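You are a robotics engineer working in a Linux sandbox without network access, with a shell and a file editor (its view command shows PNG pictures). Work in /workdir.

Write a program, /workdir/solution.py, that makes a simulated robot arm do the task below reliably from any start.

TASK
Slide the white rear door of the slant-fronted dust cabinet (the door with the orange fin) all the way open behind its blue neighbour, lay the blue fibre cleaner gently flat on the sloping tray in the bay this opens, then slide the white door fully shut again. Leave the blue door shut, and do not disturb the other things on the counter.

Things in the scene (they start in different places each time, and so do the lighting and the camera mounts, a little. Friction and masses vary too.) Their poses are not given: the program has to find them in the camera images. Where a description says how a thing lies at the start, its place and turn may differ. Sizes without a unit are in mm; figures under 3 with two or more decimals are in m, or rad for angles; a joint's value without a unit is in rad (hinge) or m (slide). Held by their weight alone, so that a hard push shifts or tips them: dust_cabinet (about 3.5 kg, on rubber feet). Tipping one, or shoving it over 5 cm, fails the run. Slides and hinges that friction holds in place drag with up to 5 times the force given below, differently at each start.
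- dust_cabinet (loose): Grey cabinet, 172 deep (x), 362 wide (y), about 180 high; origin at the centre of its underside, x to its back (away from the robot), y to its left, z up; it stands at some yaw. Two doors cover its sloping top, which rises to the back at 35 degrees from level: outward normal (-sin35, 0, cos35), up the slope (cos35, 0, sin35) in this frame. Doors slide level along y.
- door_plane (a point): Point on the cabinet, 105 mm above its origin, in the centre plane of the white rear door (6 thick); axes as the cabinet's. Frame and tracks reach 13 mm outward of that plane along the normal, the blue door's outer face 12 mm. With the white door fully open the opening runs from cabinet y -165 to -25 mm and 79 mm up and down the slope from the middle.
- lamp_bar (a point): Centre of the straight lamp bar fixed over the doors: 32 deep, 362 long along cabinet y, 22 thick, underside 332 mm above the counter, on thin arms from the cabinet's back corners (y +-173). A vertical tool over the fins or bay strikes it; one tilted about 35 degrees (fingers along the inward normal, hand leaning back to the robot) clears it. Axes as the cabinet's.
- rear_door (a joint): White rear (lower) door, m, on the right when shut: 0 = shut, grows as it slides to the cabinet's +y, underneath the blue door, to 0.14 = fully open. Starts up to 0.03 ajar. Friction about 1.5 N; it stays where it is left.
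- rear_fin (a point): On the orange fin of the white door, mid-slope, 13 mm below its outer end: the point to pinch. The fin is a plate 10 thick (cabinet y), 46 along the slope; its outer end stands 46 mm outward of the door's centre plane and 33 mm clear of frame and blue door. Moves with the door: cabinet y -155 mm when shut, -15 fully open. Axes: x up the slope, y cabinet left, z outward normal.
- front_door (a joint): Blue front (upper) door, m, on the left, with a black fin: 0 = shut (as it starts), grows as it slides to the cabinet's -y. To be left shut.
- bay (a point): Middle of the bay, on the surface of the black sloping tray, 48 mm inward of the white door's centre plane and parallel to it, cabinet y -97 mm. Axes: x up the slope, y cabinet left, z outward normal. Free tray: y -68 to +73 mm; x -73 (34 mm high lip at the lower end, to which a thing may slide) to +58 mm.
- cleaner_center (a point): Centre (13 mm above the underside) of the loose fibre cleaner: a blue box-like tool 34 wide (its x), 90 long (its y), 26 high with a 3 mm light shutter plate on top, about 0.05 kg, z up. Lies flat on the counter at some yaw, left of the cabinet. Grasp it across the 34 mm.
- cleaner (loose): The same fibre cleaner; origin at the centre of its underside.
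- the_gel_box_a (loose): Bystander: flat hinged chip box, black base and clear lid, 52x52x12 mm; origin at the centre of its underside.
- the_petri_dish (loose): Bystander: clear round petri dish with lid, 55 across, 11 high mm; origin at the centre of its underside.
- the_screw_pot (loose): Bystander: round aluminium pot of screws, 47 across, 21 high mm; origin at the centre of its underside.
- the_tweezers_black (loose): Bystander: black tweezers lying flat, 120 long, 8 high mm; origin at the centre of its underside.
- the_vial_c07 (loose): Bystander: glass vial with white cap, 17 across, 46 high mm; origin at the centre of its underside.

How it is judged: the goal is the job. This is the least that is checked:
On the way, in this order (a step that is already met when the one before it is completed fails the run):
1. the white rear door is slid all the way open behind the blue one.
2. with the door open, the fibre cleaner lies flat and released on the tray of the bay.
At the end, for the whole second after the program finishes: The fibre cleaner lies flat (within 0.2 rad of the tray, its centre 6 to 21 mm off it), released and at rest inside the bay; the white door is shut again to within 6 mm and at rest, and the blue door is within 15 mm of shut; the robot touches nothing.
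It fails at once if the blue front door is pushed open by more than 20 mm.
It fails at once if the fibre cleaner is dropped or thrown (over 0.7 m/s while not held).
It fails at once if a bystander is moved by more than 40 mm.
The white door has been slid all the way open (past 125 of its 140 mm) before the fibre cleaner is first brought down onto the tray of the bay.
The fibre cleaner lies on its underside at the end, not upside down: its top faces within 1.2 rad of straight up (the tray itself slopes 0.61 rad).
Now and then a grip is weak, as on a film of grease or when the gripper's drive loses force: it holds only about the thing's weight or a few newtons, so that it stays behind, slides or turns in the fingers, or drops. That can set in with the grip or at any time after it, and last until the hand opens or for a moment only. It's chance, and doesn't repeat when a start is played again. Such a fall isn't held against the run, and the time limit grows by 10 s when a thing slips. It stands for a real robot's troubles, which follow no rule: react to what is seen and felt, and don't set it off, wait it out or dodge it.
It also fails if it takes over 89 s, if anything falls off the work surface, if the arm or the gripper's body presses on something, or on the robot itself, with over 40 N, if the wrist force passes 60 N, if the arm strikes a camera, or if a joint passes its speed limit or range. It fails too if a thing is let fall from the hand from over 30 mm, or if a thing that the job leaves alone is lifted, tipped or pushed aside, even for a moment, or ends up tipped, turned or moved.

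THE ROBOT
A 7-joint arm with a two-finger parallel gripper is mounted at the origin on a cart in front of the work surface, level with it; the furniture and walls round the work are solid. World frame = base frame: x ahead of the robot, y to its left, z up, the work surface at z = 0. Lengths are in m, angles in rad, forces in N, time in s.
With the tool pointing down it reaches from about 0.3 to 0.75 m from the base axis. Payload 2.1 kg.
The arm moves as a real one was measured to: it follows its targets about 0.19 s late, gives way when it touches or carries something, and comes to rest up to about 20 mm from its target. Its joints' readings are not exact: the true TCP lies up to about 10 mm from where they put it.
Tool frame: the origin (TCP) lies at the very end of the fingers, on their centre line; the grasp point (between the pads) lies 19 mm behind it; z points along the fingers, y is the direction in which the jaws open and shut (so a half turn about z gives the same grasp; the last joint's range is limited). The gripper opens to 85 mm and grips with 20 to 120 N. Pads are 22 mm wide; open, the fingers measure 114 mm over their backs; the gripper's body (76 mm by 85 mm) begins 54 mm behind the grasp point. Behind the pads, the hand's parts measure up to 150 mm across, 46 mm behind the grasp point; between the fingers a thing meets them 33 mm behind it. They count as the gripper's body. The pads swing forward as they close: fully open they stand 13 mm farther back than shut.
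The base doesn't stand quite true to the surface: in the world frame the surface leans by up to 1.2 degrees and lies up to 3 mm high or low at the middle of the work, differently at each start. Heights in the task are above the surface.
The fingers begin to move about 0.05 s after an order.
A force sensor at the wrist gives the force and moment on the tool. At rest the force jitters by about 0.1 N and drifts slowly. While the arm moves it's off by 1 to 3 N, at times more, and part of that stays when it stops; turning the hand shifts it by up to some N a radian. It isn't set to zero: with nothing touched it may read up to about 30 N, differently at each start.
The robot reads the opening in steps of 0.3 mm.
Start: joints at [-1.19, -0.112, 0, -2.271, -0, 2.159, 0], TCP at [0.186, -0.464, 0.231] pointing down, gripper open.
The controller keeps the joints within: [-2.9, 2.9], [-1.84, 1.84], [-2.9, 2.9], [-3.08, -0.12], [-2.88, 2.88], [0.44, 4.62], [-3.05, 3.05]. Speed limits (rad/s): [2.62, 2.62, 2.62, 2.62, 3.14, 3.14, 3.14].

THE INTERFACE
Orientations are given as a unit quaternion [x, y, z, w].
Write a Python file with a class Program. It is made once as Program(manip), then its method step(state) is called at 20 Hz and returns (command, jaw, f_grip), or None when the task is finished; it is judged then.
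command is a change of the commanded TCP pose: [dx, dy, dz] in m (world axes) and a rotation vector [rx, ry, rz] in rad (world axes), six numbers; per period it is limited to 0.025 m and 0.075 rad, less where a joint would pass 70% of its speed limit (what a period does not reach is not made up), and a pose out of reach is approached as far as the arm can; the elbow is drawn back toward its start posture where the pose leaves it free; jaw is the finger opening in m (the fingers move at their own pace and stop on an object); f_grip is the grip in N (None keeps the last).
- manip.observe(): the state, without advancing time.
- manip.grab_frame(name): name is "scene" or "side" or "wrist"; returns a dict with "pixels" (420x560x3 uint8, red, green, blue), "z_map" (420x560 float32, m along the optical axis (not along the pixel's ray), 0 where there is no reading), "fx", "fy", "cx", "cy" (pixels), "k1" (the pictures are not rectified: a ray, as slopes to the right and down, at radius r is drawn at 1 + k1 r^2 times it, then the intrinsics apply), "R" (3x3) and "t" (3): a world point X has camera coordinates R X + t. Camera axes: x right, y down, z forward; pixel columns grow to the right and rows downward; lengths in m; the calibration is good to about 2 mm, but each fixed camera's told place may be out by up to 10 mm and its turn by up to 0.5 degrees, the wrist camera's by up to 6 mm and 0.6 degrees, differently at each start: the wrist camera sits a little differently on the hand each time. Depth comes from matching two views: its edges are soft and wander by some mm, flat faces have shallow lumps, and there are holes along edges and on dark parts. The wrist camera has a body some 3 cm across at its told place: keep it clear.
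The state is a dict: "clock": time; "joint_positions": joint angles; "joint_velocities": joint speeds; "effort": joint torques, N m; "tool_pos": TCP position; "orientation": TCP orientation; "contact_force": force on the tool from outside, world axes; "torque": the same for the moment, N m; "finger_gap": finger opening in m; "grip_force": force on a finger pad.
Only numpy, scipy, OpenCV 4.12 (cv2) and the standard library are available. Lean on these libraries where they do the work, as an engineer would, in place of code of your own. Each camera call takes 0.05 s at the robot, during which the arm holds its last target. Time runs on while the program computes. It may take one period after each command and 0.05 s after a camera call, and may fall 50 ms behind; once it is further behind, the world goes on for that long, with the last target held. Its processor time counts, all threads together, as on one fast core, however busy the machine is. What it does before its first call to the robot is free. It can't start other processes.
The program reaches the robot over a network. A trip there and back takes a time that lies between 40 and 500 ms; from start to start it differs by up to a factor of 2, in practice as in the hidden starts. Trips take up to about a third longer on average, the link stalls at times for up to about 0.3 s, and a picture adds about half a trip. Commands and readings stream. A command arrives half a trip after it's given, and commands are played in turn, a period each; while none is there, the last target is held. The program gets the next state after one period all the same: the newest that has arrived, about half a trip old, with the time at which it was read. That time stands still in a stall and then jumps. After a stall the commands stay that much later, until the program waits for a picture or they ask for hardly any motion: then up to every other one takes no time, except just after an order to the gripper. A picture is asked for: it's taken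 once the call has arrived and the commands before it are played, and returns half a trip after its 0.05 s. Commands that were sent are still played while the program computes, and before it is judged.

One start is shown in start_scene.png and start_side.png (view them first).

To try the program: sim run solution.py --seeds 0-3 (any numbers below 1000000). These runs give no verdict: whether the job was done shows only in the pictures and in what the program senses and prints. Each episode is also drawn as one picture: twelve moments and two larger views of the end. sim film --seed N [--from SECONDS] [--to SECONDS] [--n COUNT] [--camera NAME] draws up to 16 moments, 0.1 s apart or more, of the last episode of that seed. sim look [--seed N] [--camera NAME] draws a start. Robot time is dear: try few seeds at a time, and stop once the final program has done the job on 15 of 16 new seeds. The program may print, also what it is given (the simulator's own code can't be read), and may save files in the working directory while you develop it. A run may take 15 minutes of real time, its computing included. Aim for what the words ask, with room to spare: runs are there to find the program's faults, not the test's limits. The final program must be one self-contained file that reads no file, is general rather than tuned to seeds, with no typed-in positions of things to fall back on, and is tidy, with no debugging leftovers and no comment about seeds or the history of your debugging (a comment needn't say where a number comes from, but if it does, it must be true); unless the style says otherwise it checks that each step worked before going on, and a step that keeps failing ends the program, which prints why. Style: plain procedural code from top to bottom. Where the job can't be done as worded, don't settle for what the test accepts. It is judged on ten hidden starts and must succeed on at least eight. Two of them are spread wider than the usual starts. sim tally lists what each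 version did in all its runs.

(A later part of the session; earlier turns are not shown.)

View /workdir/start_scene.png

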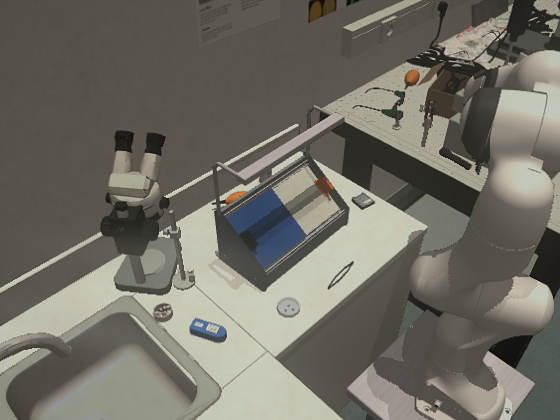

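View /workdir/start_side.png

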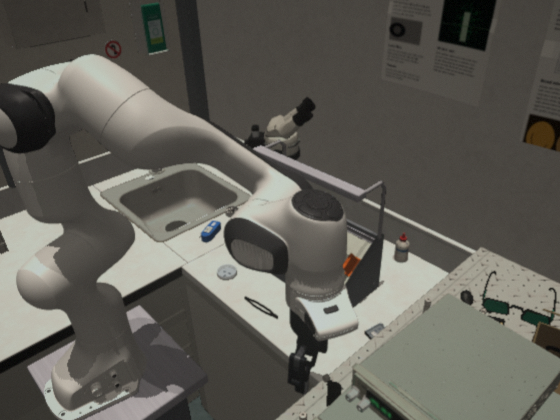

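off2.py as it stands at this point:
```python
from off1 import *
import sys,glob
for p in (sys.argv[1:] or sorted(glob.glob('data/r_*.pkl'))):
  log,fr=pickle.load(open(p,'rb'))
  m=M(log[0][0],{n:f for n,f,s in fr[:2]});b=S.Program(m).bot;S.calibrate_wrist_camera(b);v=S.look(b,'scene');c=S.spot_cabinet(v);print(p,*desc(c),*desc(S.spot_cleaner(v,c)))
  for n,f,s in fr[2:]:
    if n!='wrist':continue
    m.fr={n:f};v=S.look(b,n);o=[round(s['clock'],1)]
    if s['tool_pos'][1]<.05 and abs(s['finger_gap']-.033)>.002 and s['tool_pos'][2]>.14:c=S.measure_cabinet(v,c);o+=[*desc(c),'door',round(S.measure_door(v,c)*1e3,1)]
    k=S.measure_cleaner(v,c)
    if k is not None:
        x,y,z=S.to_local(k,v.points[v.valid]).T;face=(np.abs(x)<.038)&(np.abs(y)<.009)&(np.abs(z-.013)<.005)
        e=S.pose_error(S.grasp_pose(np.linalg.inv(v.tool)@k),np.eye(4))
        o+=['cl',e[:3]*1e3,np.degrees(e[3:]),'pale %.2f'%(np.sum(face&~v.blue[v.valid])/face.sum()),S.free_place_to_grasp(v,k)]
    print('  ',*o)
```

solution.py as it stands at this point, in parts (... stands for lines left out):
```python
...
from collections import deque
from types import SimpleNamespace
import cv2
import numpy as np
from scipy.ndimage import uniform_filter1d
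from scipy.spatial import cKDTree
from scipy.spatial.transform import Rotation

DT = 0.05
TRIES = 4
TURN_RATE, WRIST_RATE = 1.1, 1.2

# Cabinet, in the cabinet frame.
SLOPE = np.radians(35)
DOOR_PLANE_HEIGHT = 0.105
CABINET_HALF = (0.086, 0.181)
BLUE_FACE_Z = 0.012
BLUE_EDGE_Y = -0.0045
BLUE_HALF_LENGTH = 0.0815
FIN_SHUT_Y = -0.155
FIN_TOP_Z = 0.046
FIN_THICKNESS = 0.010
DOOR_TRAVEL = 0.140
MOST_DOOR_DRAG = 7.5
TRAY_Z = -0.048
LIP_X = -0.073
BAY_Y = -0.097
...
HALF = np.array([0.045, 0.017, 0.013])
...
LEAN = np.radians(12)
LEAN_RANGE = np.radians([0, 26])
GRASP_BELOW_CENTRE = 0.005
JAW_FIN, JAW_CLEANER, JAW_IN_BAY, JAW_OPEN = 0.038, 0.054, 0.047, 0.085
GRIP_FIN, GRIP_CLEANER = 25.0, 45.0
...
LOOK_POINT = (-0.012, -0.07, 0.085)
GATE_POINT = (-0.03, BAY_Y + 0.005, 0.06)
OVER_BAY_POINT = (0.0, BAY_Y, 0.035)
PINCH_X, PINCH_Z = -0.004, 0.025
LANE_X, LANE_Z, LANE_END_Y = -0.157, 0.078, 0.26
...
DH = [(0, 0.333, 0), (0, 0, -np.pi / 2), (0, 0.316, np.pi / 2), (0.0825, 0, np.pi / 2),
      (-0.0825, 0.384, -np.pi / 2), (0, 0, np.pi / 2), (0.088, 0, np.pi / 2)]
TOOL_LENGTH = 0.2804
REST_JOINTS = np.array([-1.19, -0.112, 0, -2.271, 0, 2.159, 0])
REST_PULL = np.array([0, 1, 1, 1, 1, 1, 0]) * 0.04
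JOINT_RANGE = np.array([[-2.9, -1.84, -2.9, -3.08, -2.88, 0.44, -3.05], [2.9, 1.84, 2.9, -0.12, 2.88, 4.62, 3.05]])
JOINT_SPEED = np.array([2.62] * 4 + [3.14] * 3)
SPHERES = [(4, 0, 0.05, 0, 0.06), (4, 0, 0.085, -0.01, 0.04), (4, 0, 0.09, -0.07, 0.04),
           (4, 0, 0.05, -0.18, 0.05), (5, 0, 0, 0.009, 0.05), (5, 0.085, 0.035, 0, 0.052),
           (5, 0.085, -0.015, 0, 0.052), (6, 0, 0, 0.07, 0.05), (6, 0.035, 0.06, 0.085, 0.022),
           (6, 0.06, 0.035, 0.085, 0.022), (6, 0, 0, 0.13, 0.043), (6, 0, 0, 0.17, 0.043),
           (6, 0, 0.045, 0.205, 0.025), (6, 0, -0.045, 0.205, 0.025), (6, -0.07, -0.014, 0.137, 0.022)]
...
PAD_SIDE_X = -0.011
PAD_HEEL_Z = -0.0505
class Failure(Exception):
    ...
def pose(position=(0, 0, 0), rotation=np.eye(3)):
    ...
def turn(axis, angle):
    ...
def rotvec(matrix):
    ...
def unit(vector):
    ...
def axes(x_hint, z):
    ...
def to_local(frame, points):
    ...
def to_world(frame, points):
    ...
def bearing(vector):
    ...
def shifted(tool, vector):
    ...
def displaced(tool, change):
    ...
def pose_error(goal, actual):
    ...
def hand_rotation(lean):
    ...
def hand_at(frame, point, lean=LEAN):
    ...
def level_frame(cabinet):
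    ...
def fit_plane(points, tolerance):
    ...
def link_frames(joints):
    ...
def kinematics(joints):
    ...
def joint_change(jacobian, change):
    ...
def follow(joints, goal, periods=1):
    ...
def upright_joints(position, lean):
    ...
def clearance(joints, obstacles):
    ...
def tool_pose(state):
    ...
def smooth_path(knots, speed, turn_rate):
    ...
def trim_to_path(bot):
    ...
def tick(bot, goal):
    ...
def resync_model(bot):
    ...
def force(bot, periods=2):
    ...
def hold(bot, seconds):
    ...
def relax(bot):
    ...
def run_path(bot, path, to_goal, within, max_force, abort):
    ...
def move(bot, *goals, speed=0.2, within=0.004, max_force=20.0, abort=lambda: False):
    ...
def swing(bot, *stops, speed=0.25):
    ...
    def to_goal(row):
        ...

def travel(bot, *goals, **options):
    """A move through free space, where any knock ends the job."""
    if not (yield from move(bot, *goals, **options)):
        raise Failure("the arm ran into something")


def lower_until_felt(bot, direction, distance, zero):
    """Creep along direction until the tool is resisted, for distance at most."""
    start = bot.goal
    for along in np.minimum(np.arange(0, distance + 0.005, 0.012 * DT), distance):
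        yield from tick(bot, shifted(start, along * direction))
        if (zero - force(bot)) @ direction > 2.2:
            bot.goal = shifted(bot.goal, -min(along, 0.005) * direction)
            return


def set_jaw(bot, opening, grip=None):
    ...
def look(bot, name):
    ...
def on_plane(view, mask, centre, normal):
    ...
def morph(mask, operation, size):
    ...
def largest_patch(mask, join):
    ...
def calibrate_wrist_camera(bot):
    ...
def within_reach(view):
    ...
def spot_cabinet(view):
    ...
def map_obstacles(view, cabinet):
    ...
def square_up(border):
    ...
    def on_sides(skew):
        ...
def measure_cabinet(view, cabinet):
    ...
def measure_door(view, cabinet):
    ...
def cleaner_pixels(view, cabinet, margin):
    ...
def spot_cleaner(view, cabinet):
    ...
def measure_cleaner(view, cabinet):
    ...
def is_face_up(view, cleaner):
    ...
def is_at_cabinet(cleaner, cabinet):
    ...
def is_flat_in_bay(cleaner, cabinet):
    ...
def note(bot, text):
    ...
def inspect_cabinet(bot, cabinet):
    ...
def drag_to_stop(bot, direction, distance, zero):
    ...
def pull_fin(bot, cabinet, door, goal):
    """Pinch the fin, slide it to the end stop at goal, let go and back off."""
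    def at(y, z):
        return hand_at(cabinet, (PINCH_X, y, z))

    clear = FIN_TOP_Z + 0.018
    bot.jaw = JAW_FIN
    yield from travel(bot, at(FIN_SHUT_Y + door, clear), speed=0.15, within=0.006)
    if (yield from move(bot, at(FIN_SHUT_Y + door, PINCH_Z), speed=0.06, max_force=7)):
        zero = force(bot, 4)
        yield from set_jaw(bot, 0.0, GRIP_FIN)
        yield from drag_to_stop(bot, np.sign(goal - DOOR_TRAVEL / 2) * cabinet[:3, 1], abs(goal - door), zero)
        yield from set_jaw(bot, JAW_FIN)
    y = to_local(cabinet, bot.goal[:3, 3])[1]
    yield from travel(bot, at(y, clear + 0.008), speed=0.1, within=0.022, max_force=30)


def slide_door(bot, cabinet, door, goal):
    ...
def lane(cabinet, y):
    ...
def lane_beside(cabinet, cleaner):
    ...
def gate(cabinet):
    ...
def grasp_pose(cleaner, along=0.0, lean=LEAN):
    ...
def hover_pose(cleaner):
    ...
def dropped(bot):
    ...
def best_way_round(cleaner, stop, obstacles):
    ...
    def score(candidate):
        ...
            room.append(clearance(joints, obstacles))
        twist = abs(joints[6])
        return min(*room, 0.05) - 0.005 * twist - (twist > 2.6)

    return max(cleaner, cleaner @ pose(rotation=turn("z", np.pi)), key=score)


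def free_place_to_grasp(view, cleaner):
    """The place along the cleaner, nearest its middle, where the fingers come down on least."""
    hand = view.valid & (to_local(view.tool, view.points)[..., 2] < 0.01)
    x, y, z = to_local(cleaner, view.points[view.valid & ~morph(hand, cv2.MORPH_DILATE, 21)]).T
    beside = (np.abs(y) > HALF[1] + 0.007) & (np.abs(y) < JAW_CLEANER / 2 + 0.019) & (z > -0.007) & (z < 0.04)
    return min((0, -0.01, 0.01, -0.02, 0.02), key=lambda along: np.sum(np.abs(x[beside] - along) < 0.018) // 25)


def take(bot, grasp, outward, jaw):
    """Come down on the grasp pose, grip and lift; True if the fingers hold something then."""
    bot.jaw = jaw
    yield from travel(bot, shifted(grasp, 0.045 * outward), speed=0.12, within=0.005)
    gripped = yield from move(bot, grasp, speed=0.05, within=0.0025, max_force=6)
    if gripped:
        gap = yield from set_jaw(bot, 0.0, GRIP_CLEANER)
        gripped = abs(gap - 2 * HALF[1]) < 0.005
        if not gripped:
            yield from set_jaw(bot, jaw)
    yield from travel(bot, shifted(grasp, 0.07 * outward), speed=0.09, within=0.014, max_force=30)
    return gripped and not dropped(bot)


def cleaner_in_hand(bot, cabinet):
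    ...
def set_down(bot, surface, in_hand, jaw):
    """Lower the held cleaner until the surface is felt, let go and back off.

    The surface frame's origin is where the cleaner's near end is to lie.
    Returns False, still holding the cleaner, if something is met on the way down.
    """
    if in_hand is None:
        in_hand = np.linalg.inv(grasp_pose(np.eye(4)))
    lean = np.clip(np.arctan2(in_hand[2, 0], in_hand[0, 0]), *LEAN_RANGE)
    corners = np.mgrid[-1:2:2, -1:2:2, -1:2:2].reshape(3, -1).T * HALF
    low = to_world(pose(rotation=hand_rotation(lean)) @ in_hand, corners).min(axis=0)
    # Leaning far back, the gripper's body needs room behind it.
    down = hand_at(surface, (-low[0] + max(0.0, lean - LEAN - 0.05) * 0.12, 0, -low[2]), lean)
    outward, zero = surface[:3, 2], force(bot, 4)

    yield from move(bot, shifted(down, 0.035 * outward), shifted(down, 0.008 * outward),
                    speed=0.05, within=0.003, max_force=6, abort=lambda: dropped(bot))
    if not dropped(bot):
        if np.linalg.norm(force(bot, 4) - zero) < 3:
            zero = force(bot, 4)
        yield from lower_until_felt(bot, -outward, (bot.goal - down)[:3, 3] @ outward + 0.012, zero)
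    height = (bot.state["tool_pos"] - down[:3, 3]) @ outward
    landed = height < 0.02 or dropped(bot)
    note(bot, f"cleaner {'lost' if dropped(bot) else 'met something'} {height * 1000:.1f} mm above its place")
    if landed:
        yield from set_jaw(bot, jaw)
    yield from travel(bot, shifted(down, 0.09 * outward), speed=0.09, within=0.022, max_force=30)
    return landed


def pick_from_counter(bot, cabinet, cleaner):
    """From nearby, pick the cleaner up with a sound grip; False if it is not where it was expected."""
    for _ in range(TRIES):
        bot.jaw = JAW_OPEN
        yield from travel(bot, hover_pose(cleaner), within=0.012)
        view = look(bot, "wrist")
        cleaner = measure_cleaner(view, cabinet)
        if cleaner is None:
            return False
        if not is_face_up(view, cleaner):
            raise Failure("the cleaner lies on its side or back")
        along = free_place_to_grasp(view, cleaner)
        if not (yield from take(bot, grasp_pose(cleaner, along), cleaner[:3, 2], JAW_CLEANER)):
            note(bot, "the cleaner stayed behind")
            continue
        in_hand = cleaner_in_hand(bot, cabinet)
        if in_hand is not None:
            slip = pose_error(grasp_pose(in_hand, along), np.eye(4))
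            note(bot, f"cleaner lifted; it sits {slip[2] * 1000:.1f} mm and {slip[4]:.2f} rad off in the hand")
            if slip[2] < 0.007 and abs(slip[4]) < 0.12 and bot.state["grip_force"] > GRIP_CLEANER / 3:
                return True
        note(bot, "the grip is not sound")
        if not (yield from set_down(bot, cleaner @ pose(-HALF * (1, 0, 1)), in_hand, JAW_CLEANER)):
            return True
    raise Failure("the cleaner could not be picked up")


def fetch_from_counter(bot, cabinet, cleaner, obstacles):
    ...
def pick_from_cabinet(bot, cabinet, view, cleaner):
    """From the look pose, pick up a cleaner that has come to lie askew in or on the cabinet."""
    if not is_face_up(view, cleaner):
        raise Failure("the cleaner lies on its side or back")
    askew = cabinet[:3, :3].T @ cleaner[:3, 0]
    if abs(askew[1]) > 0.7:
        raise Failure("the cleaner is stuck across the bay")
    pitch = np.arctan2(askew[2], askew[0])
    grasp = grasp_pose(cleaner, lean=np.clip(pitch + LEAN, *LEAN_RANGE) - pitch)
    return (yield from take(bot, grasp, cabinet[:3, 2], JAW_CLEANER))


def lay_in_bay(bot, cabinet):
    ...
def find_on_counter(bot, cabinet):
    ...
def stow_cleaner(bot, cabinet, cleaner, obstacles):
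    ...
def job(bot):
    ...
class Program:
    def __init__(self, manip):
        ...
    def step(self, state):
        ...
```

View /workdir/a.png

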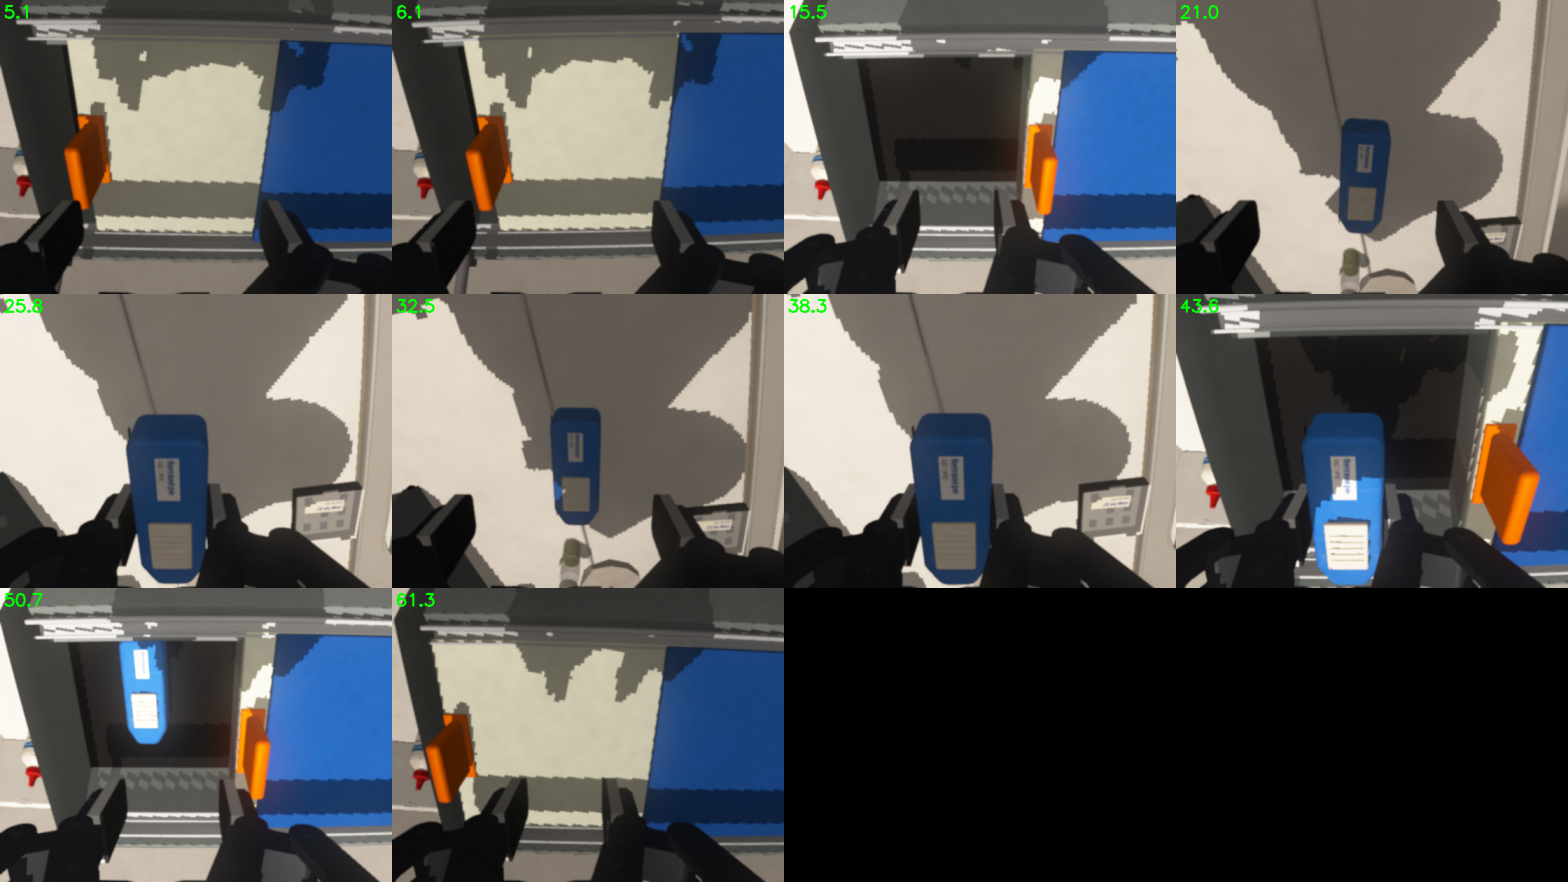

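```bash
cd /workdir; python3 - <<'E'
s=open('solution.py').read()
s=s.replace('''def lower_until_felt(''','''def back_off(bot, goal, within):
    """Rise from a place the hand was lowered to.

    As the joints reverse, their friction would carry the hand away from the base.
    """
    bot.trim[:2] -= REVERSAL_SLACK * unit(goal[:2, 3])
    yield from travel(bot, goal, speed=0.09, within=within, max_force=30)


def lower_until_felt(''')
s=s.replace("yield from travel(bot, at(y, clear + 0.008), speed=0.1, within=0.022, max_force=30)","yield from back_off(bot, at(y, clear + 0.008), 0.02)")
s=s.replace("yield from travel(bot, shifted(grasp, 0.07 * outward), speed=0.09, within=0.014, max_force=30)","yield from back_off(bot, shifted(grasp, 0.07 * outward), 0.012)")
s=s.replace("yield from travel(bot, shifted(down, 0.09 * outward), speed=0.09, within=0.022, max_force=30)","yield from back_off(bot, shifted(down, 0.09 * outward), 0.02)")
s=s.replace("TURN_RATE, WRIST_RATE = 1.1, 1.2\n","TURN_RATE, WRIST_RATE = 1.1, 1.2\nREVERSAL_SLACK = 0.010\n")
s=s.replace("'met something'","'touched down'")
open('solution.py','w').write(s)
E
cat > inj.sh <<'E'
# $1 seeds, $2 condition (names, g = goal position, st), $3 tag
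cat solution.py tail.py > inj_$3.py
cat >> inj_$3.py <<EOF
_Q=Program
class Program(_Q):
    n=0
    def step(s,st):
        c=_Q.step(s,st)
        if c is None: return c
        names=' '.join(s.log[-1][4]);g=s.bot.goal[:3,3]
        if s.n==0 and s.bot.jaw==0 and ($2): s.n=1;print('INJECT',st['clock'],g)
        if 0<s.n<8: s.n+=1;return c[0],st['finger_gap']*0+(0.04 if 'fin' not in names else 0.026),c[2]
        return c
EOF
sim run inj_$3.py --seeds $1 | grep -v peaks
E
sh inj.sh 20 "'swing' in names and g[1]<0.06" A & sh inj.sh 21 "'swing' in names and g[1]<0 and g[2]>0.11" B & sh inj.sh 22 "'set_down' in names" C & wait
```

```text
seed 22: ran (47.3 s, 0.68 s of it while the program computed)
  printed:
      5.0 s  white door at 24.1 mm
     14.8 s  white door at 141.3 mm
     25.3 s  cleaner lifted; it sits -0.5 mm and 0.00 rad off in the hand
    INJECT 31.125 [ 0.57729048 -0.18643848  0.13415187]
     32.6 s  cleaner lost 45.1 mm above its place
     35.0 s  cleaner lies in the bay at [ -27.5 -100.   -35.2] mm
     45.9 s  white door at 0.4 mm
     45.9 s  done
    log 1912
seed 22 drawn, picture: /workdir/pics/film_24_22.png
1 run
seed 21: ran (60.51 s, 0.47 s of it while the program computed)
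  printed:
      6.5 s  white door at 4.5 mm
     16.5 s  white door at 141.2 mm
     27.5 s  cleaner lifted; it sits 1.3 mm and 0.00 rad off in the hand
    INJECT 31.45 [ 0.47096936 -0.19300577  0.11393362]
     34.9 s  the cleaner does not lie in the bay
     44.1 s  the cleaner stayed behind
     49.2 s  the cleaner stayed behind
     54.3 s  the cleaner stayed behind
     59.0 s  the cleaner stayed behind
     59.0 s  stopped: the cleaner could not be picked up
    log 3042
seed 21 drawn, picture: /workdir/pics/film_23_21.png
1 run
seed 20: ran (64.29 s, 0.74 s of it while the program computed)
  printed:
      6.0 s  white door at 5.9 mm
     16.3 s  white door at 140.9 mm
     26.6 s  cleaner lifted; it sits 2.1 mm and 0.00 rad off in the hand
    INJECT 27.7667 [0.43202148 0.05709165 0.07924927]
     31.7 s  the cleaner does not lie in the bay
     42.2 s  cleaner lifted; it sits -0.6 mm and 0.00 rad off in the hand
     49.4 s  cleaner touched down -0.5 mm above its place
     52.6 s  cleaner lies in the bay at [-28.  -96.4 -35.2] mm
     62.8 s  white door at 0.5 mm
     62.8 s  done
    log 5064
seed 20 drawn, picture: /workdir/pics/film_22_20.png
1 run
```

```bash
cd /workdir; python3 show.py 5064 | cut -c1-170 | sed -n 11,30p; python3 show.py 3042 | cut -c1-170| tail -22; sim film --seed 21 --from 31 --to 44 --n 12 --camera side
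```

View /workdir/a.png

View /workdir/pics/film_23_21.png

```text
 16.0- 19.5 fetch_from_counter:752 e [ 7.9 66.6 -6.9] 7.3 tr [-5.6 -0.5  1.8] Fmax 3.5 v 0.37 gap 37.9 0 [ 0.  -0.1  0.3 -2.8 -0.   3.   0. ] dq 0.09
 19.6- 20.6 pick_from_counter:725 e [ 0.8 14.4 -0.9] 2.4 tr [ 4.9  1.1 -5. ] Fmax 3.0 v 0.14 gap 84.9 0 [ 0.3  0.1  0.3 -2.6 -0.   2.9 -0. ] dq 0.07
 20.7- 22.3 take:671             e [1.6 4.9 1.5] 1.3 tr [ 3.1  9.7 -1.7] Fmax 1.6 v 0.10 gap 54.1 0 [ 0.4  0.2  0.1 -2.5 -0.2  2.9  0.1] dq 0.06
 22.4- 23.8 take:672             e [ 1.5  0.4 -2. ] 0.1 tr [ 4.1 10.7 -0.9] Fmax 1.6 v 0.06 gap 54.1 0 [ 0.5  0.3  0.  -2.5 -0.2  3.1  0.1] dq 0.04
 23.9- 24.5 take:674             e [-1.4 -1.4 -2.9] 0.3 tr [ 4.1 10.7 -0.9] Fmax 23.7 v 0.04 gap 32.8 47 [ 0.5  0.3 -0.  -2.5 -0.2  3.1  0.1] dq 0.05
 24.6- 25.9 back_off:333         e [-4.3 -1.5 15.4] 1.1 tr [-8.4  3.3 -2. ] Fmax 3.4 v 0.11 gap 32.8 47 [ 0.6  0.2 -0.  -2.5 -0.1  3.   0.1] dq 0.08
 26.0- 29.8 fetch_from_counter:754 e [40.9 -6.5 23.4] 15.0 tr [ 2.2  3.8 -4. ] Fmax 3.5 v 0.36 gap 0.0 0 [-0.1  0.  -0.2 -2.8 -0.   3.4  0. ] dq 0.38
 29.9- 31.1 inspect_cabinet:559  e [ 0.3  8.9 10.1] 1.1 tr [ 1.3 -1.5  5.2] Fmax 1.9 v 0.48 gap 47.0 0 [-0.4  0.1 -0.1 -2.7 -0.7  3.8  0.2] dq 0.08
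 31.2- 34.7 fetch_from_counter:752 e [ -1.1 101.   -3.3] 13.6 tr [-6.1  2.1  4.7] Fmax 3.6 v 0.38 gap 47.0 0 [-0.2 -0.1  0.1 -2.8 -0.   3.   0. ] dq 0.15
 34.8- 35.9 pick_from_counter:725 e [2.3 6.  1.5] 3.8 tr [-4.5  4.   2.4] Fmax 2.9 v 0.48 gap 84.9 0 [ 0.1 -0.1 -0.  -2.8  0.3  2.9 -0.6] dq 0.04
 35.9- 38.6 take:671             e [ 2.4 -1.9 -4. ] 0.7 tr [ 6.3  3.3 -2.9] Fmax 1.2 v 0.17 gap 54.1 0 [ 0.2  0.  -0.  -2.7  0.4  3.  -0.7] dq 0.12
 38.6- 40.0 take:672             e [ 0.   0.2 -2.9] 0.3 tr [ 7.1  2.5 -3.8] Fmax 1.6 v 0.10 gap 54.1 0 [-0.   0.2  0.2 -2.7  0.5  3.1 -0.8] dq 0.21
 40.0- 40.6 take:674             e [-3.1  0.8 -0.1] 0.2 tr [ 7.1  2.5 -3.8] Fmax 1.2 v 0.05 gap 33.1 45 [-0.1  0.2  0.2 -2.7  0.5  3.2 -0.8] dq 0.24
 40.6- 41.9 back_off:333         e [-2.9  1.1 11.6] 0.6 tr [-7.6  2.7 -4.3] Fmax 2.3 v 0.14 gap 33.1 45 [-0.1  0.   0.2 -2.7  0.3  3.  -0.6] dq 0.14
 41.9- 44.9 fetch_from_counter:754 e [35.4  4.2 14.9] 12.0 tr [ 1.7  1.3 -3.2] Fmax 3.5 v 0.38 gap 32.8 52 [-0.2  0.  -0.1 -2.8  0.   3.5 -0. ] dq 0.30
 44.9- 46.0 lay_in_bay:773       e [4.4 5.6 5.1] 1.6 tr [4.2 1.2 0.3] Fmax 2.6 v 0.48 gap 32.8 52 [-0.6  0.3  0.  -2.6 -0.7  3.8  0.2] dq 0.11
 46.1- 48.2 set_down:706         e [ 2.5 -0.6 -2. ] 0.4 tr [ 6.5 -1.8  3.4] Fmax 2.0 v 0.08 gap 32.8 52 [-0.7  0.5  0.2 -2.5 -0.5  3.9 -0. ] dq 0.07
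 48.3- 49.4 lower_until_felt:340 e [ 1.9  0.2 -5.2] 0.6 tr [ 6.5 -1.8  3.4] Fmax 1.7 v 0.04 gap 32.8 52 [-0.7  0.6  0.2 -2.5 -0.5  3.9 -0.1] dq 0.06
 49.4- 49.9 set_down:716         e [-3.   0.3 -1.4] 0.8 tr [ 6.5 -1.8  3.4] Fmax 8.7 v 0.02 gap 47.0 0 [-0.7  0.6  0.3 -2.5 -0.5  3.9 -0.1] dq 0.05
 50.0- 51.3 back_off:333         e [-14.2   2.2  15.6] 1.9 tr [-5.3  4.4  1.7] Fmax 2.0 v 0.13 gap 47.0 0 [-0.9  0.4  0.3 -2.6 -0.6  3.9 -0.1] dq 0.13
 26.0- 27.1 back_off:333         e [-4.4 -2.6 15.5] 1.4 tr [-11.7   2.2  -4.9] Fmax 4.1 v 0.08 gap 33.1 45 [ 0.5  0.4 -0.1 -2.  -0.3  2.4  2.1] dq 0.08
 27.2- 32.0 fetch_from_counter:754 e [24.   0.9 14.1] 10.0 tr [ 0.2  3.  -6.5] Fmax 3.8 v 0.40 gap 39.3 0 [-0.1  0.1 -0.3 -2.8 -0.   3.5  0. ] dq 0.24
 32.1- 33.4 lay_in_bay:773       e [ 4.6  7.5 -0.2] 1.8 tr [ 4.4 -1.4 -1.3] Fmax 2.4 v 0.48 gap 0.0 0 [-0.7  0.3 -0.  -2.5 -1.   3.7  0.4] dq 0.19
 33.4- 34.5 inspect_cabinet:559  e [-11.2   5.6   3.6] 0.8 tr [ 1.5 -1.8 -1.7] Fmax 1.6 v 0.15 gap 47.0 0 [-0.8  0.2  0.1 -2.6 -1.1  3.7  0.5] dq 0.11
 34.5- 37.4 fetch_from_counter:752 e [ -9.5 -26.6 -10.2] 7.1 tr [-7.2  1.   8.7] Fmax 2.3 v 0.38 gap 47.0 0 [-0.6 -0.   0.1 -2.8 -0.   3.1  0. ] dq 0.19
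 37.5- 40.1 pick_from_counter:725 e [-3.7  0.1  1.2] 4.0 tr [ 1.7 -1.8 -3.1] Fmax 2.7 v 0.50 gap 84.9 0 [-0.6  0.2  0.1 -2.3  0.2  2.3 -2.4] dq 0.05
 40.2- 41.5 take:671             e [ 0.4  1.4 -2.8] 2.0 tr [-2.  -0.2 -2. ] Fmax 1.3 v 0.07 gap 54.1 0 [-0.6  0.3  0.1 -2.3  0.2  2.4 -2.4] dq 0.08
 41.5- 43.0 take:672             e [-0.3  0.3 -0.3] 0.2 tr [-1.4  0.3 -2.2] Fmax 18.3 v 0.05 gap 54.1 0 [-0.6  0.3  0.1 -2.3  0.2  2.5 -2.3] dq 0.05
 43.1- 44.1 back_off:333         e [ 2.5 -0.9 16.9] 0.8 tr [-9.6  4.1 -2.5] Fmax 3.1 v 0.09 gap 54.1 0 [-0.6  0.2  0.1 -2.3  0.2  2.4 -2.3] dq 0.05
 44.1- 44.9 pick_from_counter:725 e [  8.  -10.8   0.7] 1.5 tr [-4.4  3.6 -2. ] Fmax 2.1 v 0.08 gap 84.9 0 [-0.6  0.2  0.  -2.3  0.2  2.3 -2.3] dq 0.03
 45.0- 46.5 take:671             e [2.7 1.6 0.1] 2.0 tr [ 0.5  2.6 -3.1] Fmax 1.5 v 0.06 gap 54.1 0 [-0.6  0.3  0.1 -2.3  0.2  2.4 -2.3] dq 0.08
 46.5- 48.0 take:672             e [-0.1 -0.1 -0.4] 0.6 tr [ 2.1  5.3 -2.8] Fmax 13.5 v 0.05 gap 54.1 3 [-0.6  0.3  0.1 -2.3  0.2  2.5 -2.3] dq 0.05
 48.1- 49.1 back_off:333         e [ 0.7 -2.2 12.5] 0.9 tr [-6.3  7.9 -3.3] Fmax 7.2 v 0.09 gap 54.1 0 [-0.6  0.2  0.1 -2.3  0.2  2.4 -2.3] dq 0.04
 49.2- 50.0 pick_from_counter:725 e [  5.5 -12.3   0.4] 1.4 tr [-4.   6.  -1.8] Fmax 1.6 v 0.08 gap 84.9 0 [-0.6  0.2  0.  -2.3  0.2  2.3 -2.3] dq 0.04
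 50.0- 51.6 take:671             e [ 2.2 -1.5  1.5] 2.0 tr [ 0.1  4.2 -4.5] Fmax 1.9 v 0.07 gap 54.1 0 [-0.6  0.3  0.1 -2.3  0.2  2.4 -2.3] dq 0.08
 51.6- 53.1 take:672             e [-0.2 -0.2 -0.2] 0.7 tr [ 1.8  4.5 -4.2] Fmax 12.3 v 0.05 gap 54.1 0 [-0.6  0.3  0.1 -2.3  0.2  2.5 -2.3] dq 0.06
 53.2- 54.2 back_off:333         e [ 0.9 -2.  12.9] 1.0 tr [-6.5  7.2 -4.5] Fmax 5.7 v 0.09 gap 54.1 0 [-0.6  0.2  0.1 -2.3  0.2  2.4 -2.3] dq 0.04
 54.3- 55.1 pick_from_counter:725 e [  5.8 -11.5   2.2] 1.6 tr [-4.   6.  -2.9] Fmax 2.5 v 0.08 gap 84.9 0 [-0.6  0.2  0.  -2.3  0.2  2.3 -2.3] dq 0.04
 55.1- 56.4 take:671             e [ 0.5  2.4 -6.5] 1.7 tr [-0.8  4.6 -4.6] Fmax 1.5 v 0.07 gap 54.1 0 [-0.6  0.2  0.1 -2.3  0.2  2.4 -2.4] dq 0.10
 56.4- 57.8 take:672             e [-0.4 -0.4  0.1] 0.5 tr [ 1.   3.3 -4.6] Fmax 18.9 v 0.05 gap 54.1 0 [-0.6  0.3  0.1 -2.3  0.2  2.5 -2.4] dq 0.06
 57.9- 59.0 back_off:333         e [ 1.3 -0.4 13.1] 1.0 tr [-6.9  6.6 -4.2] Fmax 6.5 v 0.09 gap 54.1 0 [-0.6  0.2  0.1 -2.3  0.2  2.4 -2.3] dq 0.04
 59.0- 59.0                      e [ 1.2 -0.5 10.9] 1.0 tr [-6.9  6.6 -4.2] Fmax 0.7 v 0.05 gap 54.1 0 [-0.6  0.2  0.1 -2.3  0.2  2.4 -2.3] dq 0.04
picture: /workdir/pics/part_0_21.png
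```

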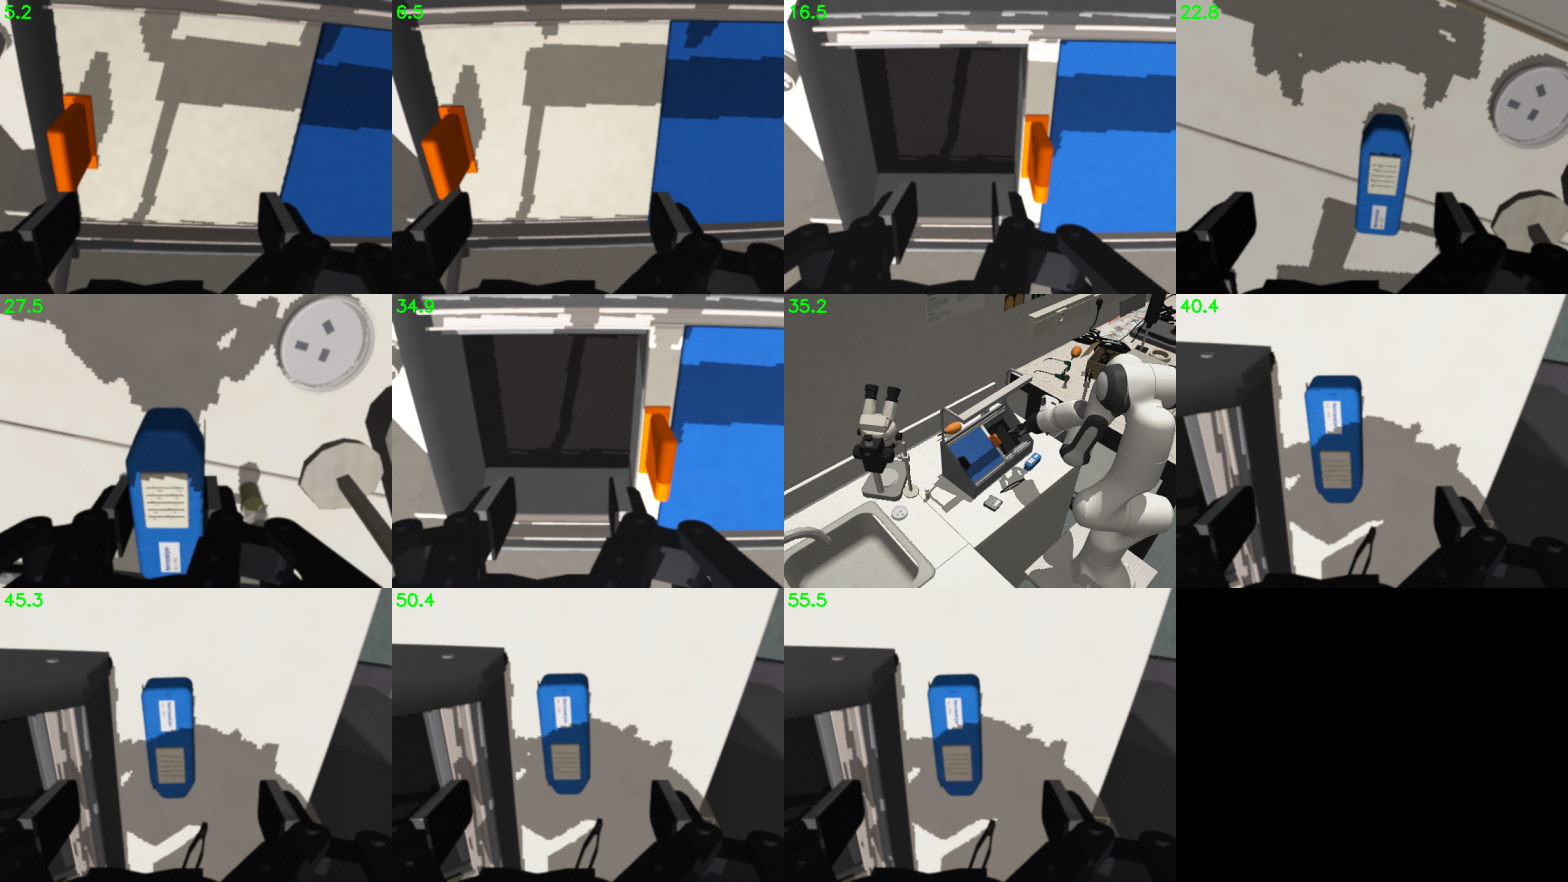

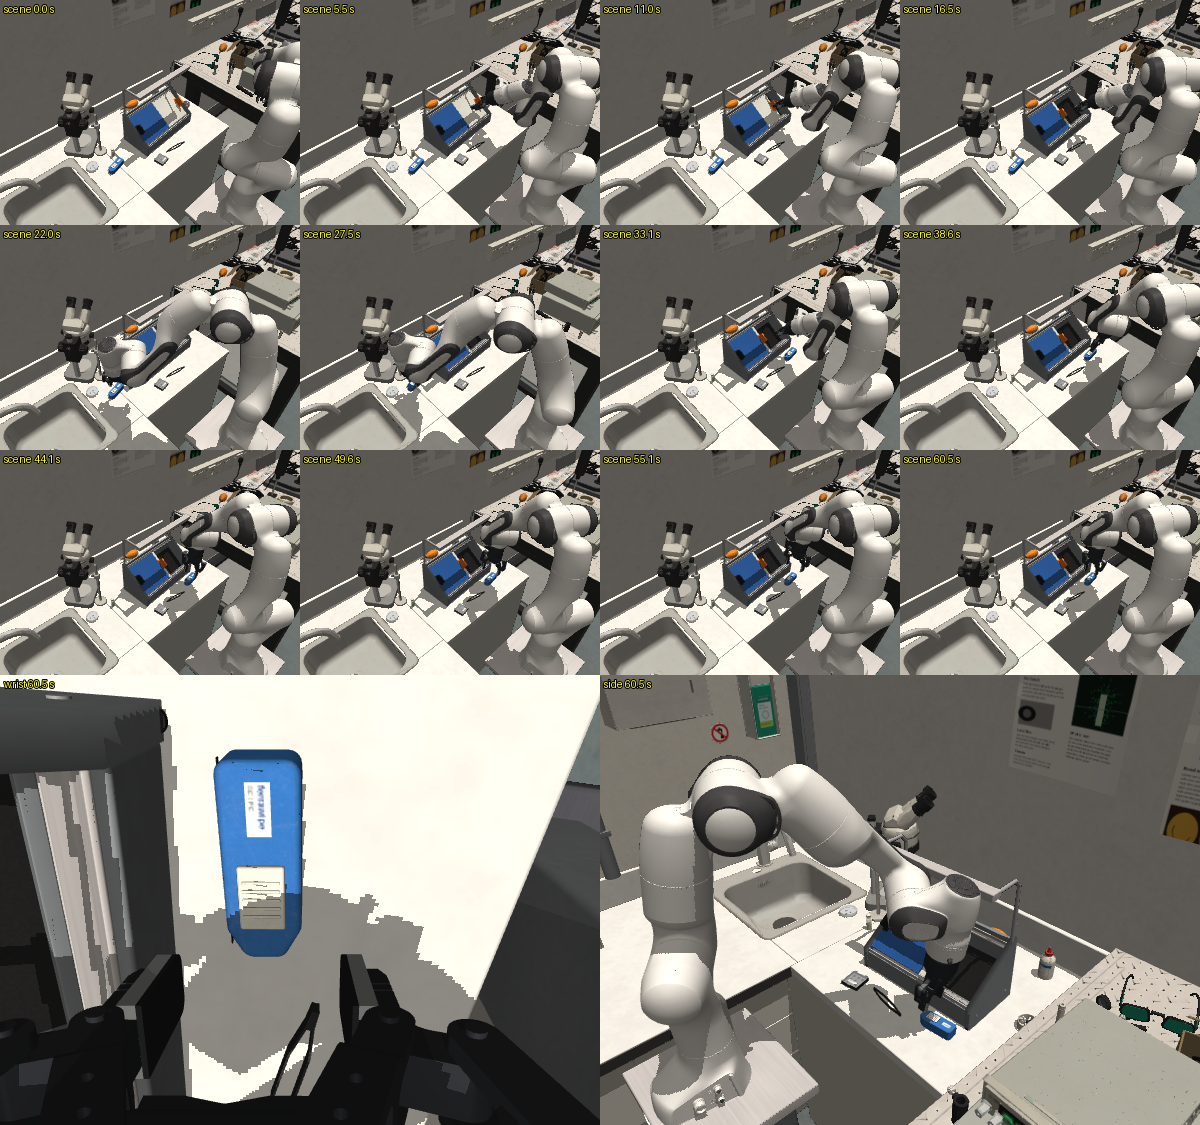

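```bash
cd /workdir; python3 show.py 5064 23.6 25.2 1 | cut -c1-125; python3 - <<'E'
s=open('solution.py').read()
a=s.index('def free_place_to_grasp');b=s.index('def take(')
s=s[:a]+'''def free_grasp(view, cleaner):
    """The plainest grasp at which the hand comes down on nothing, and the direction to come from.

    It may be shifted along the cleaner, or rolled away from something beside it.
    """
    hand = view.valid & (to_local(view.tool, view.points)[..., 2] < 0.01)
    points = view.points[view.valid & ~morph(hand, cv2.MORPH_DILATE, 21)][::2]
    x, y, z = to_local(cleaner, points).T
    points = points[(np.abs(x) < 0.08) & (np.abs(y) > HALF[1] + 0.007) & (np.abs(y) < 0.1) & (z > -0.007)]

    def candidate(along, roll):
        frame = cleaner @ pose((0, 0, 0.022 * abs(roll)), turn("x", roll))
        return grasp_pose(frame, along), frame[:3, 2]

    def cost(choice):
        x, y, z = to_local(candidate(*choice)[0], points).T
        reach = np.interp(-z, (0.035, 0.05), (JAW_CLEANER / 2 + 0.016, JAW_CLEANER / 2 + 0.042))
        return np.sum((np.abs(x) < 0.018) & (np.abs(y) < reach)) // 12, abs(choice[0]) * 20 + abs(choice[1])

    choices = [(along, roll) for along in (0, -0.01, 0.01, -0.02, 0.02) for roll in (0, -0.2, 0.2, -0.4, 0.4)]
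    return candidate(*min(choices, key=cost))


'''+s[b:]
s=s.replace('''        along = free_place_to_grasp(view, cleaner)
        if not (yield from take(bot, grasp_pose(cleaner, along), cleaner[:3, 2], JAW_CLEANER)):''','''        grasp, outward = free_grasp(view, cleaner)
        if not (yield from take(bot, grasp, outward)):''')
s=s.replace('''            slip = pose_error(grasp_pose(in_hand, along), np.eye(4))
''','''            slip = pose_error(in_hand, np.linalg.inv(grasp) @ cleaner)
''')
s=s.replace("def take(bot, grasp, outward, jaw):","def take(bot, grasp, outward):").replace('''    bot.jaw = jaw
    yield from travel(bot, shifted(grasp''','''    bot.jaw = JAW_CLEANER
    yield from travel(bot, shifted(grasp''').replace('''        if not gripped:
            yield from set_jaw(bot, jaw)''','''        if not gripped:
            yield from set_jaw(bot, JAW_CLEANER)''').replace("take(bot, grasp, cabinet[:3, 2], JAW_CLEANER)","take(bot, grasp, cabinet[:3, 2])")
open('solution.py','w').write(s)
s=open('off2.py').read()
s=s.replace("S.free_place_to_grasp(v,k)]","(lambda g:(S.to_local(k,g[0][:3,3])*1e3,round(g[1]@k[:3,1],2),'lev',S.to_local(S.level_frame(c),k[:3,3])*1e3))(S.free_grasp(v,k)) if e[2]>.03 and e[2]<.11 else '']").replace("s['tool_pos'][2]>.14","s['tool_pos'][2]>.15")
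open('off2.py','w').write(s)
E
python3 off2.py 2>&1 | grep -E "pkl|lev"
```

```text
23.80 [441.3 275.9   7.1] e [ 1.5  0.4 -2. ] 0.1 tr [ 4.1 10.7 -0.9] F [-0.8 -0.5 -0.7] 54.1 0 [ 0.5  0.3  0.  -2.5 -0.2  3.1
23.85 [441.3 275.9   7.1] e [ 1.2  0.2 -1.6] 0.1 tr [ 4.1 10.7 -0.9] F [-0.1 -0.9 -0.3] 54.1 0 [ 0.5  0.3  0.  -2.5 -0.2  3.1
23.90 [441.3 275.9   7.1] e [ 0.9  0.  -1.4] 0.1 tr [ 4.1 10.7 -0.9] F [-0.2 -0.4 -0.4] 54.1 0 [ 0.5  0.3  0.  -2.5 -0.2  3.1
23.95 [441.3 275.9   7.1] e [ 0.7 -0.1 -1.5] 0.0 tr [ 4.1 10.7 -0.9] F [-0.3 -0.6 -0.4] 54.1 0 [ 0.5  0.3 -0.  -2.5 -0.2  3.1
24.00 [441.3 275.9   7.1] e [ 0.4 -0.3 -1.7] 0.1 tr [ 4.1 10.7 -0.9] F [-0.4 -0.7 -0.6] 54.1 0 [ 0.5  0.3 -0.  -2.5 -0.2  3.1
24.02 [441.3 275.9   7.1] e [ 0.3 -0.4 -1.7] 0.1 tr [ 4.1 10.7 -0.9] F [ 0.  -0.5 -0.3] 54.1 0 [ 0.5  0.3 -0.  -2.5 -0.2  3.1
24.06 [441.3 275.9   7.1] e [ 0.1 -0.5 -1.8] 0.1 tr [ 4.1 10.7 -0.9] F [-0.  -0.4 -0.5] 54.1 0 [ 0.5  0.3 -0.  -2.5 -0.2  3.1
24.15 [441.3 275.9   7.1] e [-0.2 -0.6 -2. ] 0.1 tr [ 4.1 10.7 -0.9] F [-0.1 -0.5 -0.2] 54.1 0 [ 0.5  0.3 -0.  -2.5 -0.2  3.1
24.20 [441.3 275.9   7.1] e [-0.3 -0.6 -2.1] 0.1 tr [ 4.1 10.7 -0.9] F [-0.2 -0.4 -0.3] 54.1 0 [ 0.5  0.3 -0.  -2.5 -0.2  3.1
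24.22 [441.3 275.9   7.1] e [-0.3 -0.6 -2.1] 0.1 tr [ 4.1 10.7 -0.9] F [-0.3 -0.6 -0.3] 54.1 0 [ 0.5  0.3 -0.  -2.5 -0.2  3.1
24.28 [441.3 275.9   7.1] e [-0.3 -0.6 -2.1] 0.1 tr [ 4.1 10.7 -0.9] F [ 0.  -0.7 -0. ] 54.1 0 [ 0.5  0.3 -0.  -2.5 -0.2  3.1
24.36 [441.3 275.9   7.1] e [-0.4 -0.6 -2.1] 0.1 tr [ 4.1 10.7 -0.9] F [-0.2 -0.7 -0.3] 47.0 0 [ 0.5  0.3 -0.  -2.5 -0.2  3.1
24.40 [441.3 275.9   7.1] e [-0.4 -0.6 -2.1] 0.2 tr [ 4.1 10.7 -0.9] F [-0.1 -0.7 -0.4] 40.8 0 [ 0.5  0.3 -0.  -2.5 -0.2  3.1
24.45 [441.3 275.9   7.1] e [-0.4 -0.7 -2.1] 0.2 tr [ 4.1 10.7 -0.9] F [-8.4 -4.6 21.7] 33.4 23 [ 0.5  0.3 -0.  -2.5 -0.2  3.
24.50 [441.3 275.9   7.1] e [-1.3 -1.3 -2.9] 0.3 tr [ 4.1 10.7 -0.9] F [-0.2 -0.  -0.5] 32.8 47 [ 0.5  0.3 -0.  -2.5 -0.2  3.
24.52 [441.3 275.9   7.1] e [-1.4 -1.4 -2.9] 0.3 tr [ 4.1 10.7 -0.9] F [ 0.1 -0.2 -0.8] 32.8 47 [ 0.5  0.3 -0.  -2.5 -0.2  3.
24.60 [441.2 275.9   8.6] e [-1.2 -1.2 -1. ] 0.3 tr [-4.4  5.3 -1.1] F [-0.5 -0.6  0.6] 32.8 47 [ 0.5  0.3 -0.  -2.5 -0.2  3.
24.62 [441.1 276.   11.5] e [-1.3 -1.2  2.1] 0.3 tr [-4.5  5.2 -1.3] F [-1.3 -0.8  3. ] 32.8 47 [ 0.5  0.3 -0.  -2.5 -0.2  3.
24.66 [441. 276.  16.] e [-1.5 -1.1  6.6] 0.3 tr [-4.6  5.2 -1.4] F [-0.7 -0.5  1.7] 32.8 47 [ 0.5  0.3 -0.  -2.5 -0.2  3.1  
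24.74 [440.8 276.1  20.5] e [-1.6 -1.1 11.1] 0.3 tr [-4.6  5.1 -1.6] F [-0.7 -0.6  1.4] 32.8 47 [ 0.5  0.3 -0.  -2.5 -0.2  3.
24.79 [440.7 276.1  25. ] e [-1.8 -1.  15.5] 0.3 tr [-4.7  5.  -1.7] F [-0.7 -0.8  1.3] 32.8 47 [ 0.5  0.3 -0.  -2.5 -0.2  3.
24.82 [440.5 276.2  29.5] e [-2. -1. 20.] 0.3 tr [-4.8  4.9 -1.9] F [-0.7 -0.5  1.2] 32.8 47 [ 0.5  0.3 -0.  -2.5 -0.2  3.1  
24.88 [440.4 276.3  34. ] e [-2.1 -0.9 24.5] 0.3 tr [-4.9  4.8 -2. ] F [-0.5 -0.7  1.2] 32.8 47 [ 0.5  0.3 -0.  -2.5 -0.2  3.
24.96 [440.2 276.3  38.5] e [-2.3 -0.9 29. ] 0.3 tr [-5.   4.7 -2. ] F [-0.8 -1.   0.9] 32.8 47 [ 0.6  0.3 -0.  -2.5 -0.2  3.
25.00 [440.1 276.4  43. ] e [-2.5 -0.8 33.5] 0.4 tr [-5.1  4.7 -2.1] F [-0.5 -1.   0.7] 32.8 47 [ 0.6  0.3 -0.  -2.5 -0.2  3.
25.06 [439.9 276.4  47.5] e [-2.6 -0.7 38. ] 0.4 tr [-5.1  4.6 -2.1] F [-0.7 -0.7  0.5] 32.8 47 [ 0.6  0.3 -0.  -2.5 -0.2  3.
25.09 [439.8 276.5  52. ] e [-2.8 -0.7 42.5] 0.4 tr [-5.2  4.5 -2.2] F [-0.8 -0.6  0.6] 32.8 47 [ 0.6  0.3 -0.  -2.5 -0.2  3.
25.14 [439.6 276.5  56.5] e [-2.9 -0.6 47.1] 0.4 tr [-5.3  4.4 -2.3] F [-0.  -0.3  1.4] 32.8 47 [ 0.6  0.3 -0.  -2.5 -0.2  3.
25.20 [439.4 276.6  61. ] e [-3.  -0.5 51.5] 0.5 tr [-5.4  4.4 -2.3] F [ 0.1 -0.1  1.1] 32.8 47 [ 0.6  0.3 -0.  -2.5 -0.2  3.
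data/r_0183.pkl [586.7 -77.7  91.6] -6.4 35.0 [505.7 274.6  -1. ] -109.7 0.0
   18.5 cl [-0.9 10.6 74.6] [-0.4 -0.4  3.2] pale 0.56 (array([-0.,  0., -5.]), np.float64(-0.0), 'lev', array([-113.4,  329.4,    6.8]))
data/r_0627.pkl [620.9 -38.6  91.5] 12.4 35.0 [527.1 284.9  -6.5] 91.4 0.0
   28.5 cl [ 16.9 -20.   69.1] [ 3.   3.  -1.5] pale 0.57 (array([-0.,  0., -5.]), np.float64(-0.0), 'lev', array([-31.3, 321.4,  14.4]))
data/r_0950.pkl [586.2 -75.2 101.7] -8.0 35.0 [474.8 265.4  10.2] -179.4 nan
   22.0 cl [14.3 -3.3 78. ] [-0.6  0.9  3.9] pale 0.57 (array([-0., -0., -5.]), np.float64(0.0), 'lev', array([-145.5,  322.7,   11.5]))
data/r_0965.pkl [612.  -52.7 103.1] 0.9 35.0 [470.4 269.1  11.9] -143.2 0.0
   20.2 cl [14.7 17.4 77.3] [-2.   0.2  4.6] pale 0.57 (array([ 0.,  0., -5.]), np.float64(0.0), 'lev', array([-140.4,  302.6,    9.2]))
data/r_1273.pkl [619.5 -45.4 105.4] -6.2 35.0 [419.4 319.1  10. ] -119.0 nan
   18.2 cl [-4.6  3.8 68.7] [-1.1 -0.7 -0.5] pale 0.57 (array([-0.,  0., -5.]), np.float64(0.0), 'lev', array([-219.3,  339.5,    7.7]))
data/r_1593.pkl [628.6 -87.4 110.7] -4.6 35.0 [434.2 285.   25.2] -96.5 nan
   19.9 cl [-8.7 11.1 79.9] [-0.3 -0.4 -3.8] pale 0.57 (array([-0.,  0., -5.]), np.float64(-0.0), 'lev', array([-219. ,  337.6,   12.3]))
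data/r_1912.pkl [578.4 -88.3  89.4] 1.8 35.0 [510.7 270.2  -7.4] 119.9 nan
   21.1 cl [ 4.3 -3.9 68.6] [0.9 0.3 3.6] pale 0.57 (array([-0., -0., -5.]), np.float64(-0.0), 'lev', array([-32.8, 360.1,  13.3]))
data/r_2022.pkl [583.5 -35.  110. ] -5.6 35.0 [492.6 269.8   6.4] -90.1 nan
   19.4 cl [ 3.9 -3.2 72.9] [-0.7  0.2  2.8] pale 0.57 (array([ 0., -0., -5.]), np.float64(0.0), 'lev', array([-116.4,  290.7,   10.5]))
data/r_2164.pkl [579.3 -87.3 106.6] 3.5 35.0 [493.8 263.8   8.1] 159.0 nan
   19.5 cl [ 17.2 -12.8  70.3] [1.5 0.8 0.9] pale 0.57 (array([ 0.,  0., -5.]), np.float64(-0.0), 'lev', array([-64.4, 351. ,  12.3]))
data/r_2950.pkl [624.3 -68.7 102.8] 8.4 35.0 [501.6 245.8  10.6] 169.5 nan
   21.0 cl [12.2 -4.6 79.7] [-1.8  0.4  3.3] pale 0.57 (array([-0., -0., -5.]), np.float64(0.0), 'lev', array([-75.8, 323. ,  13.7]))
   32.5 cl [ 8.1 -4.  76.3] [1.7 1.  0.3] pale 0.57 (array([-0.,  0., -5.]), np.float64(-0.0), 'lev', array([-71.9, 321.7,  14. ]))
data/r_3042.pkl [587.5 -97.3 110.5] 9.4 35.0 [523.  238.   12.2] 106.0 0.0
   22.8 cl [ 11.5 -20.8  69.6] [1.1 0.3 5.7] pale 0.56 (array([ 0., -0., -5.]), np.float64(-0.0), 'lev', array([-17.5, 332.9,  11.7]))
   40.4 cl [-11.6  10.   66.4] [ 0.5 -2.  -0. ] pale 0.57 (array([ 0. , -1. , -0.5]), np.float64(0.2), 'lev', array([-132.2, -129.2,   13.3]))
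   45.3 cl [-4.5  4.8 79.2] [ 0.1  0.6 -1.3] pale 0.57 (array([20. , -1. , -0.5]), np.float64(0.2), 'lev', array([-131.8, -129. ,   13.6]))
   50.4 cl [-6.9  2.3 79.6] [ 0.4 -0.1 -0.8] pale 0.57 (array([20. , -1. , -0.5]), np.float64(0.2), 'lev', array([-131.8, -128.6,   13.5]))
   55.5 cl [-6.7  2.3 78. ] [ 0.6 -0.3 -1.6] pale 0.57 (array([20. , -1. , -0.5]), np.float64(0.2), 'lev', array([-132.1, -128.8,   13.5]))
data/r_3559.pkl [570.4 -70.5 101.9] -8.1 35.0 [414.6 318.4   3. ] -109.2 nan
   19.9 cl [-1.2 12.  78.4] [ 0.4 -0.6 -1.2] pale 0.57 (array([-0., -0., -5.]), np.float64(-0.0), 'lev', array([-197.6,  356.9,    7.6]))
data/r_5064.pkl [575.6 -77.  117.3] -2.4 35.0 [422.3 274.3  14. ] -144.4 nan
   21.0 cl [ 7.8  0.5 76.5] [-1.2  0.1 -0.6] pale 0.58 (array([ 0.,  0., -5.]), np.float64(-0.0), 'lev', array([-149.7,  351.3,   12.4]))
   36.4 cl [ 8.5  3.8 77.7] [-0.7 -0.   2.6] pale 0.58 (array([ 0.,  0., -5.]), np.float64(-0.0), 'lev', array([-139.6,  121.8,   12.9]))
data/r_5476.pkl [627.7 -70.8 107.6] -5.8 35.0 [424.6 196.7  14.2] 147.7 nan
   18.5 cl [ 8.8 -0.6 82.5] [ 0.8 -0.   0.3] pale 0.57 (array([ 0., -0., -5.]), np.float64(0.0), 'lev', array([-222.4,  235.4,   13.9]))
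```

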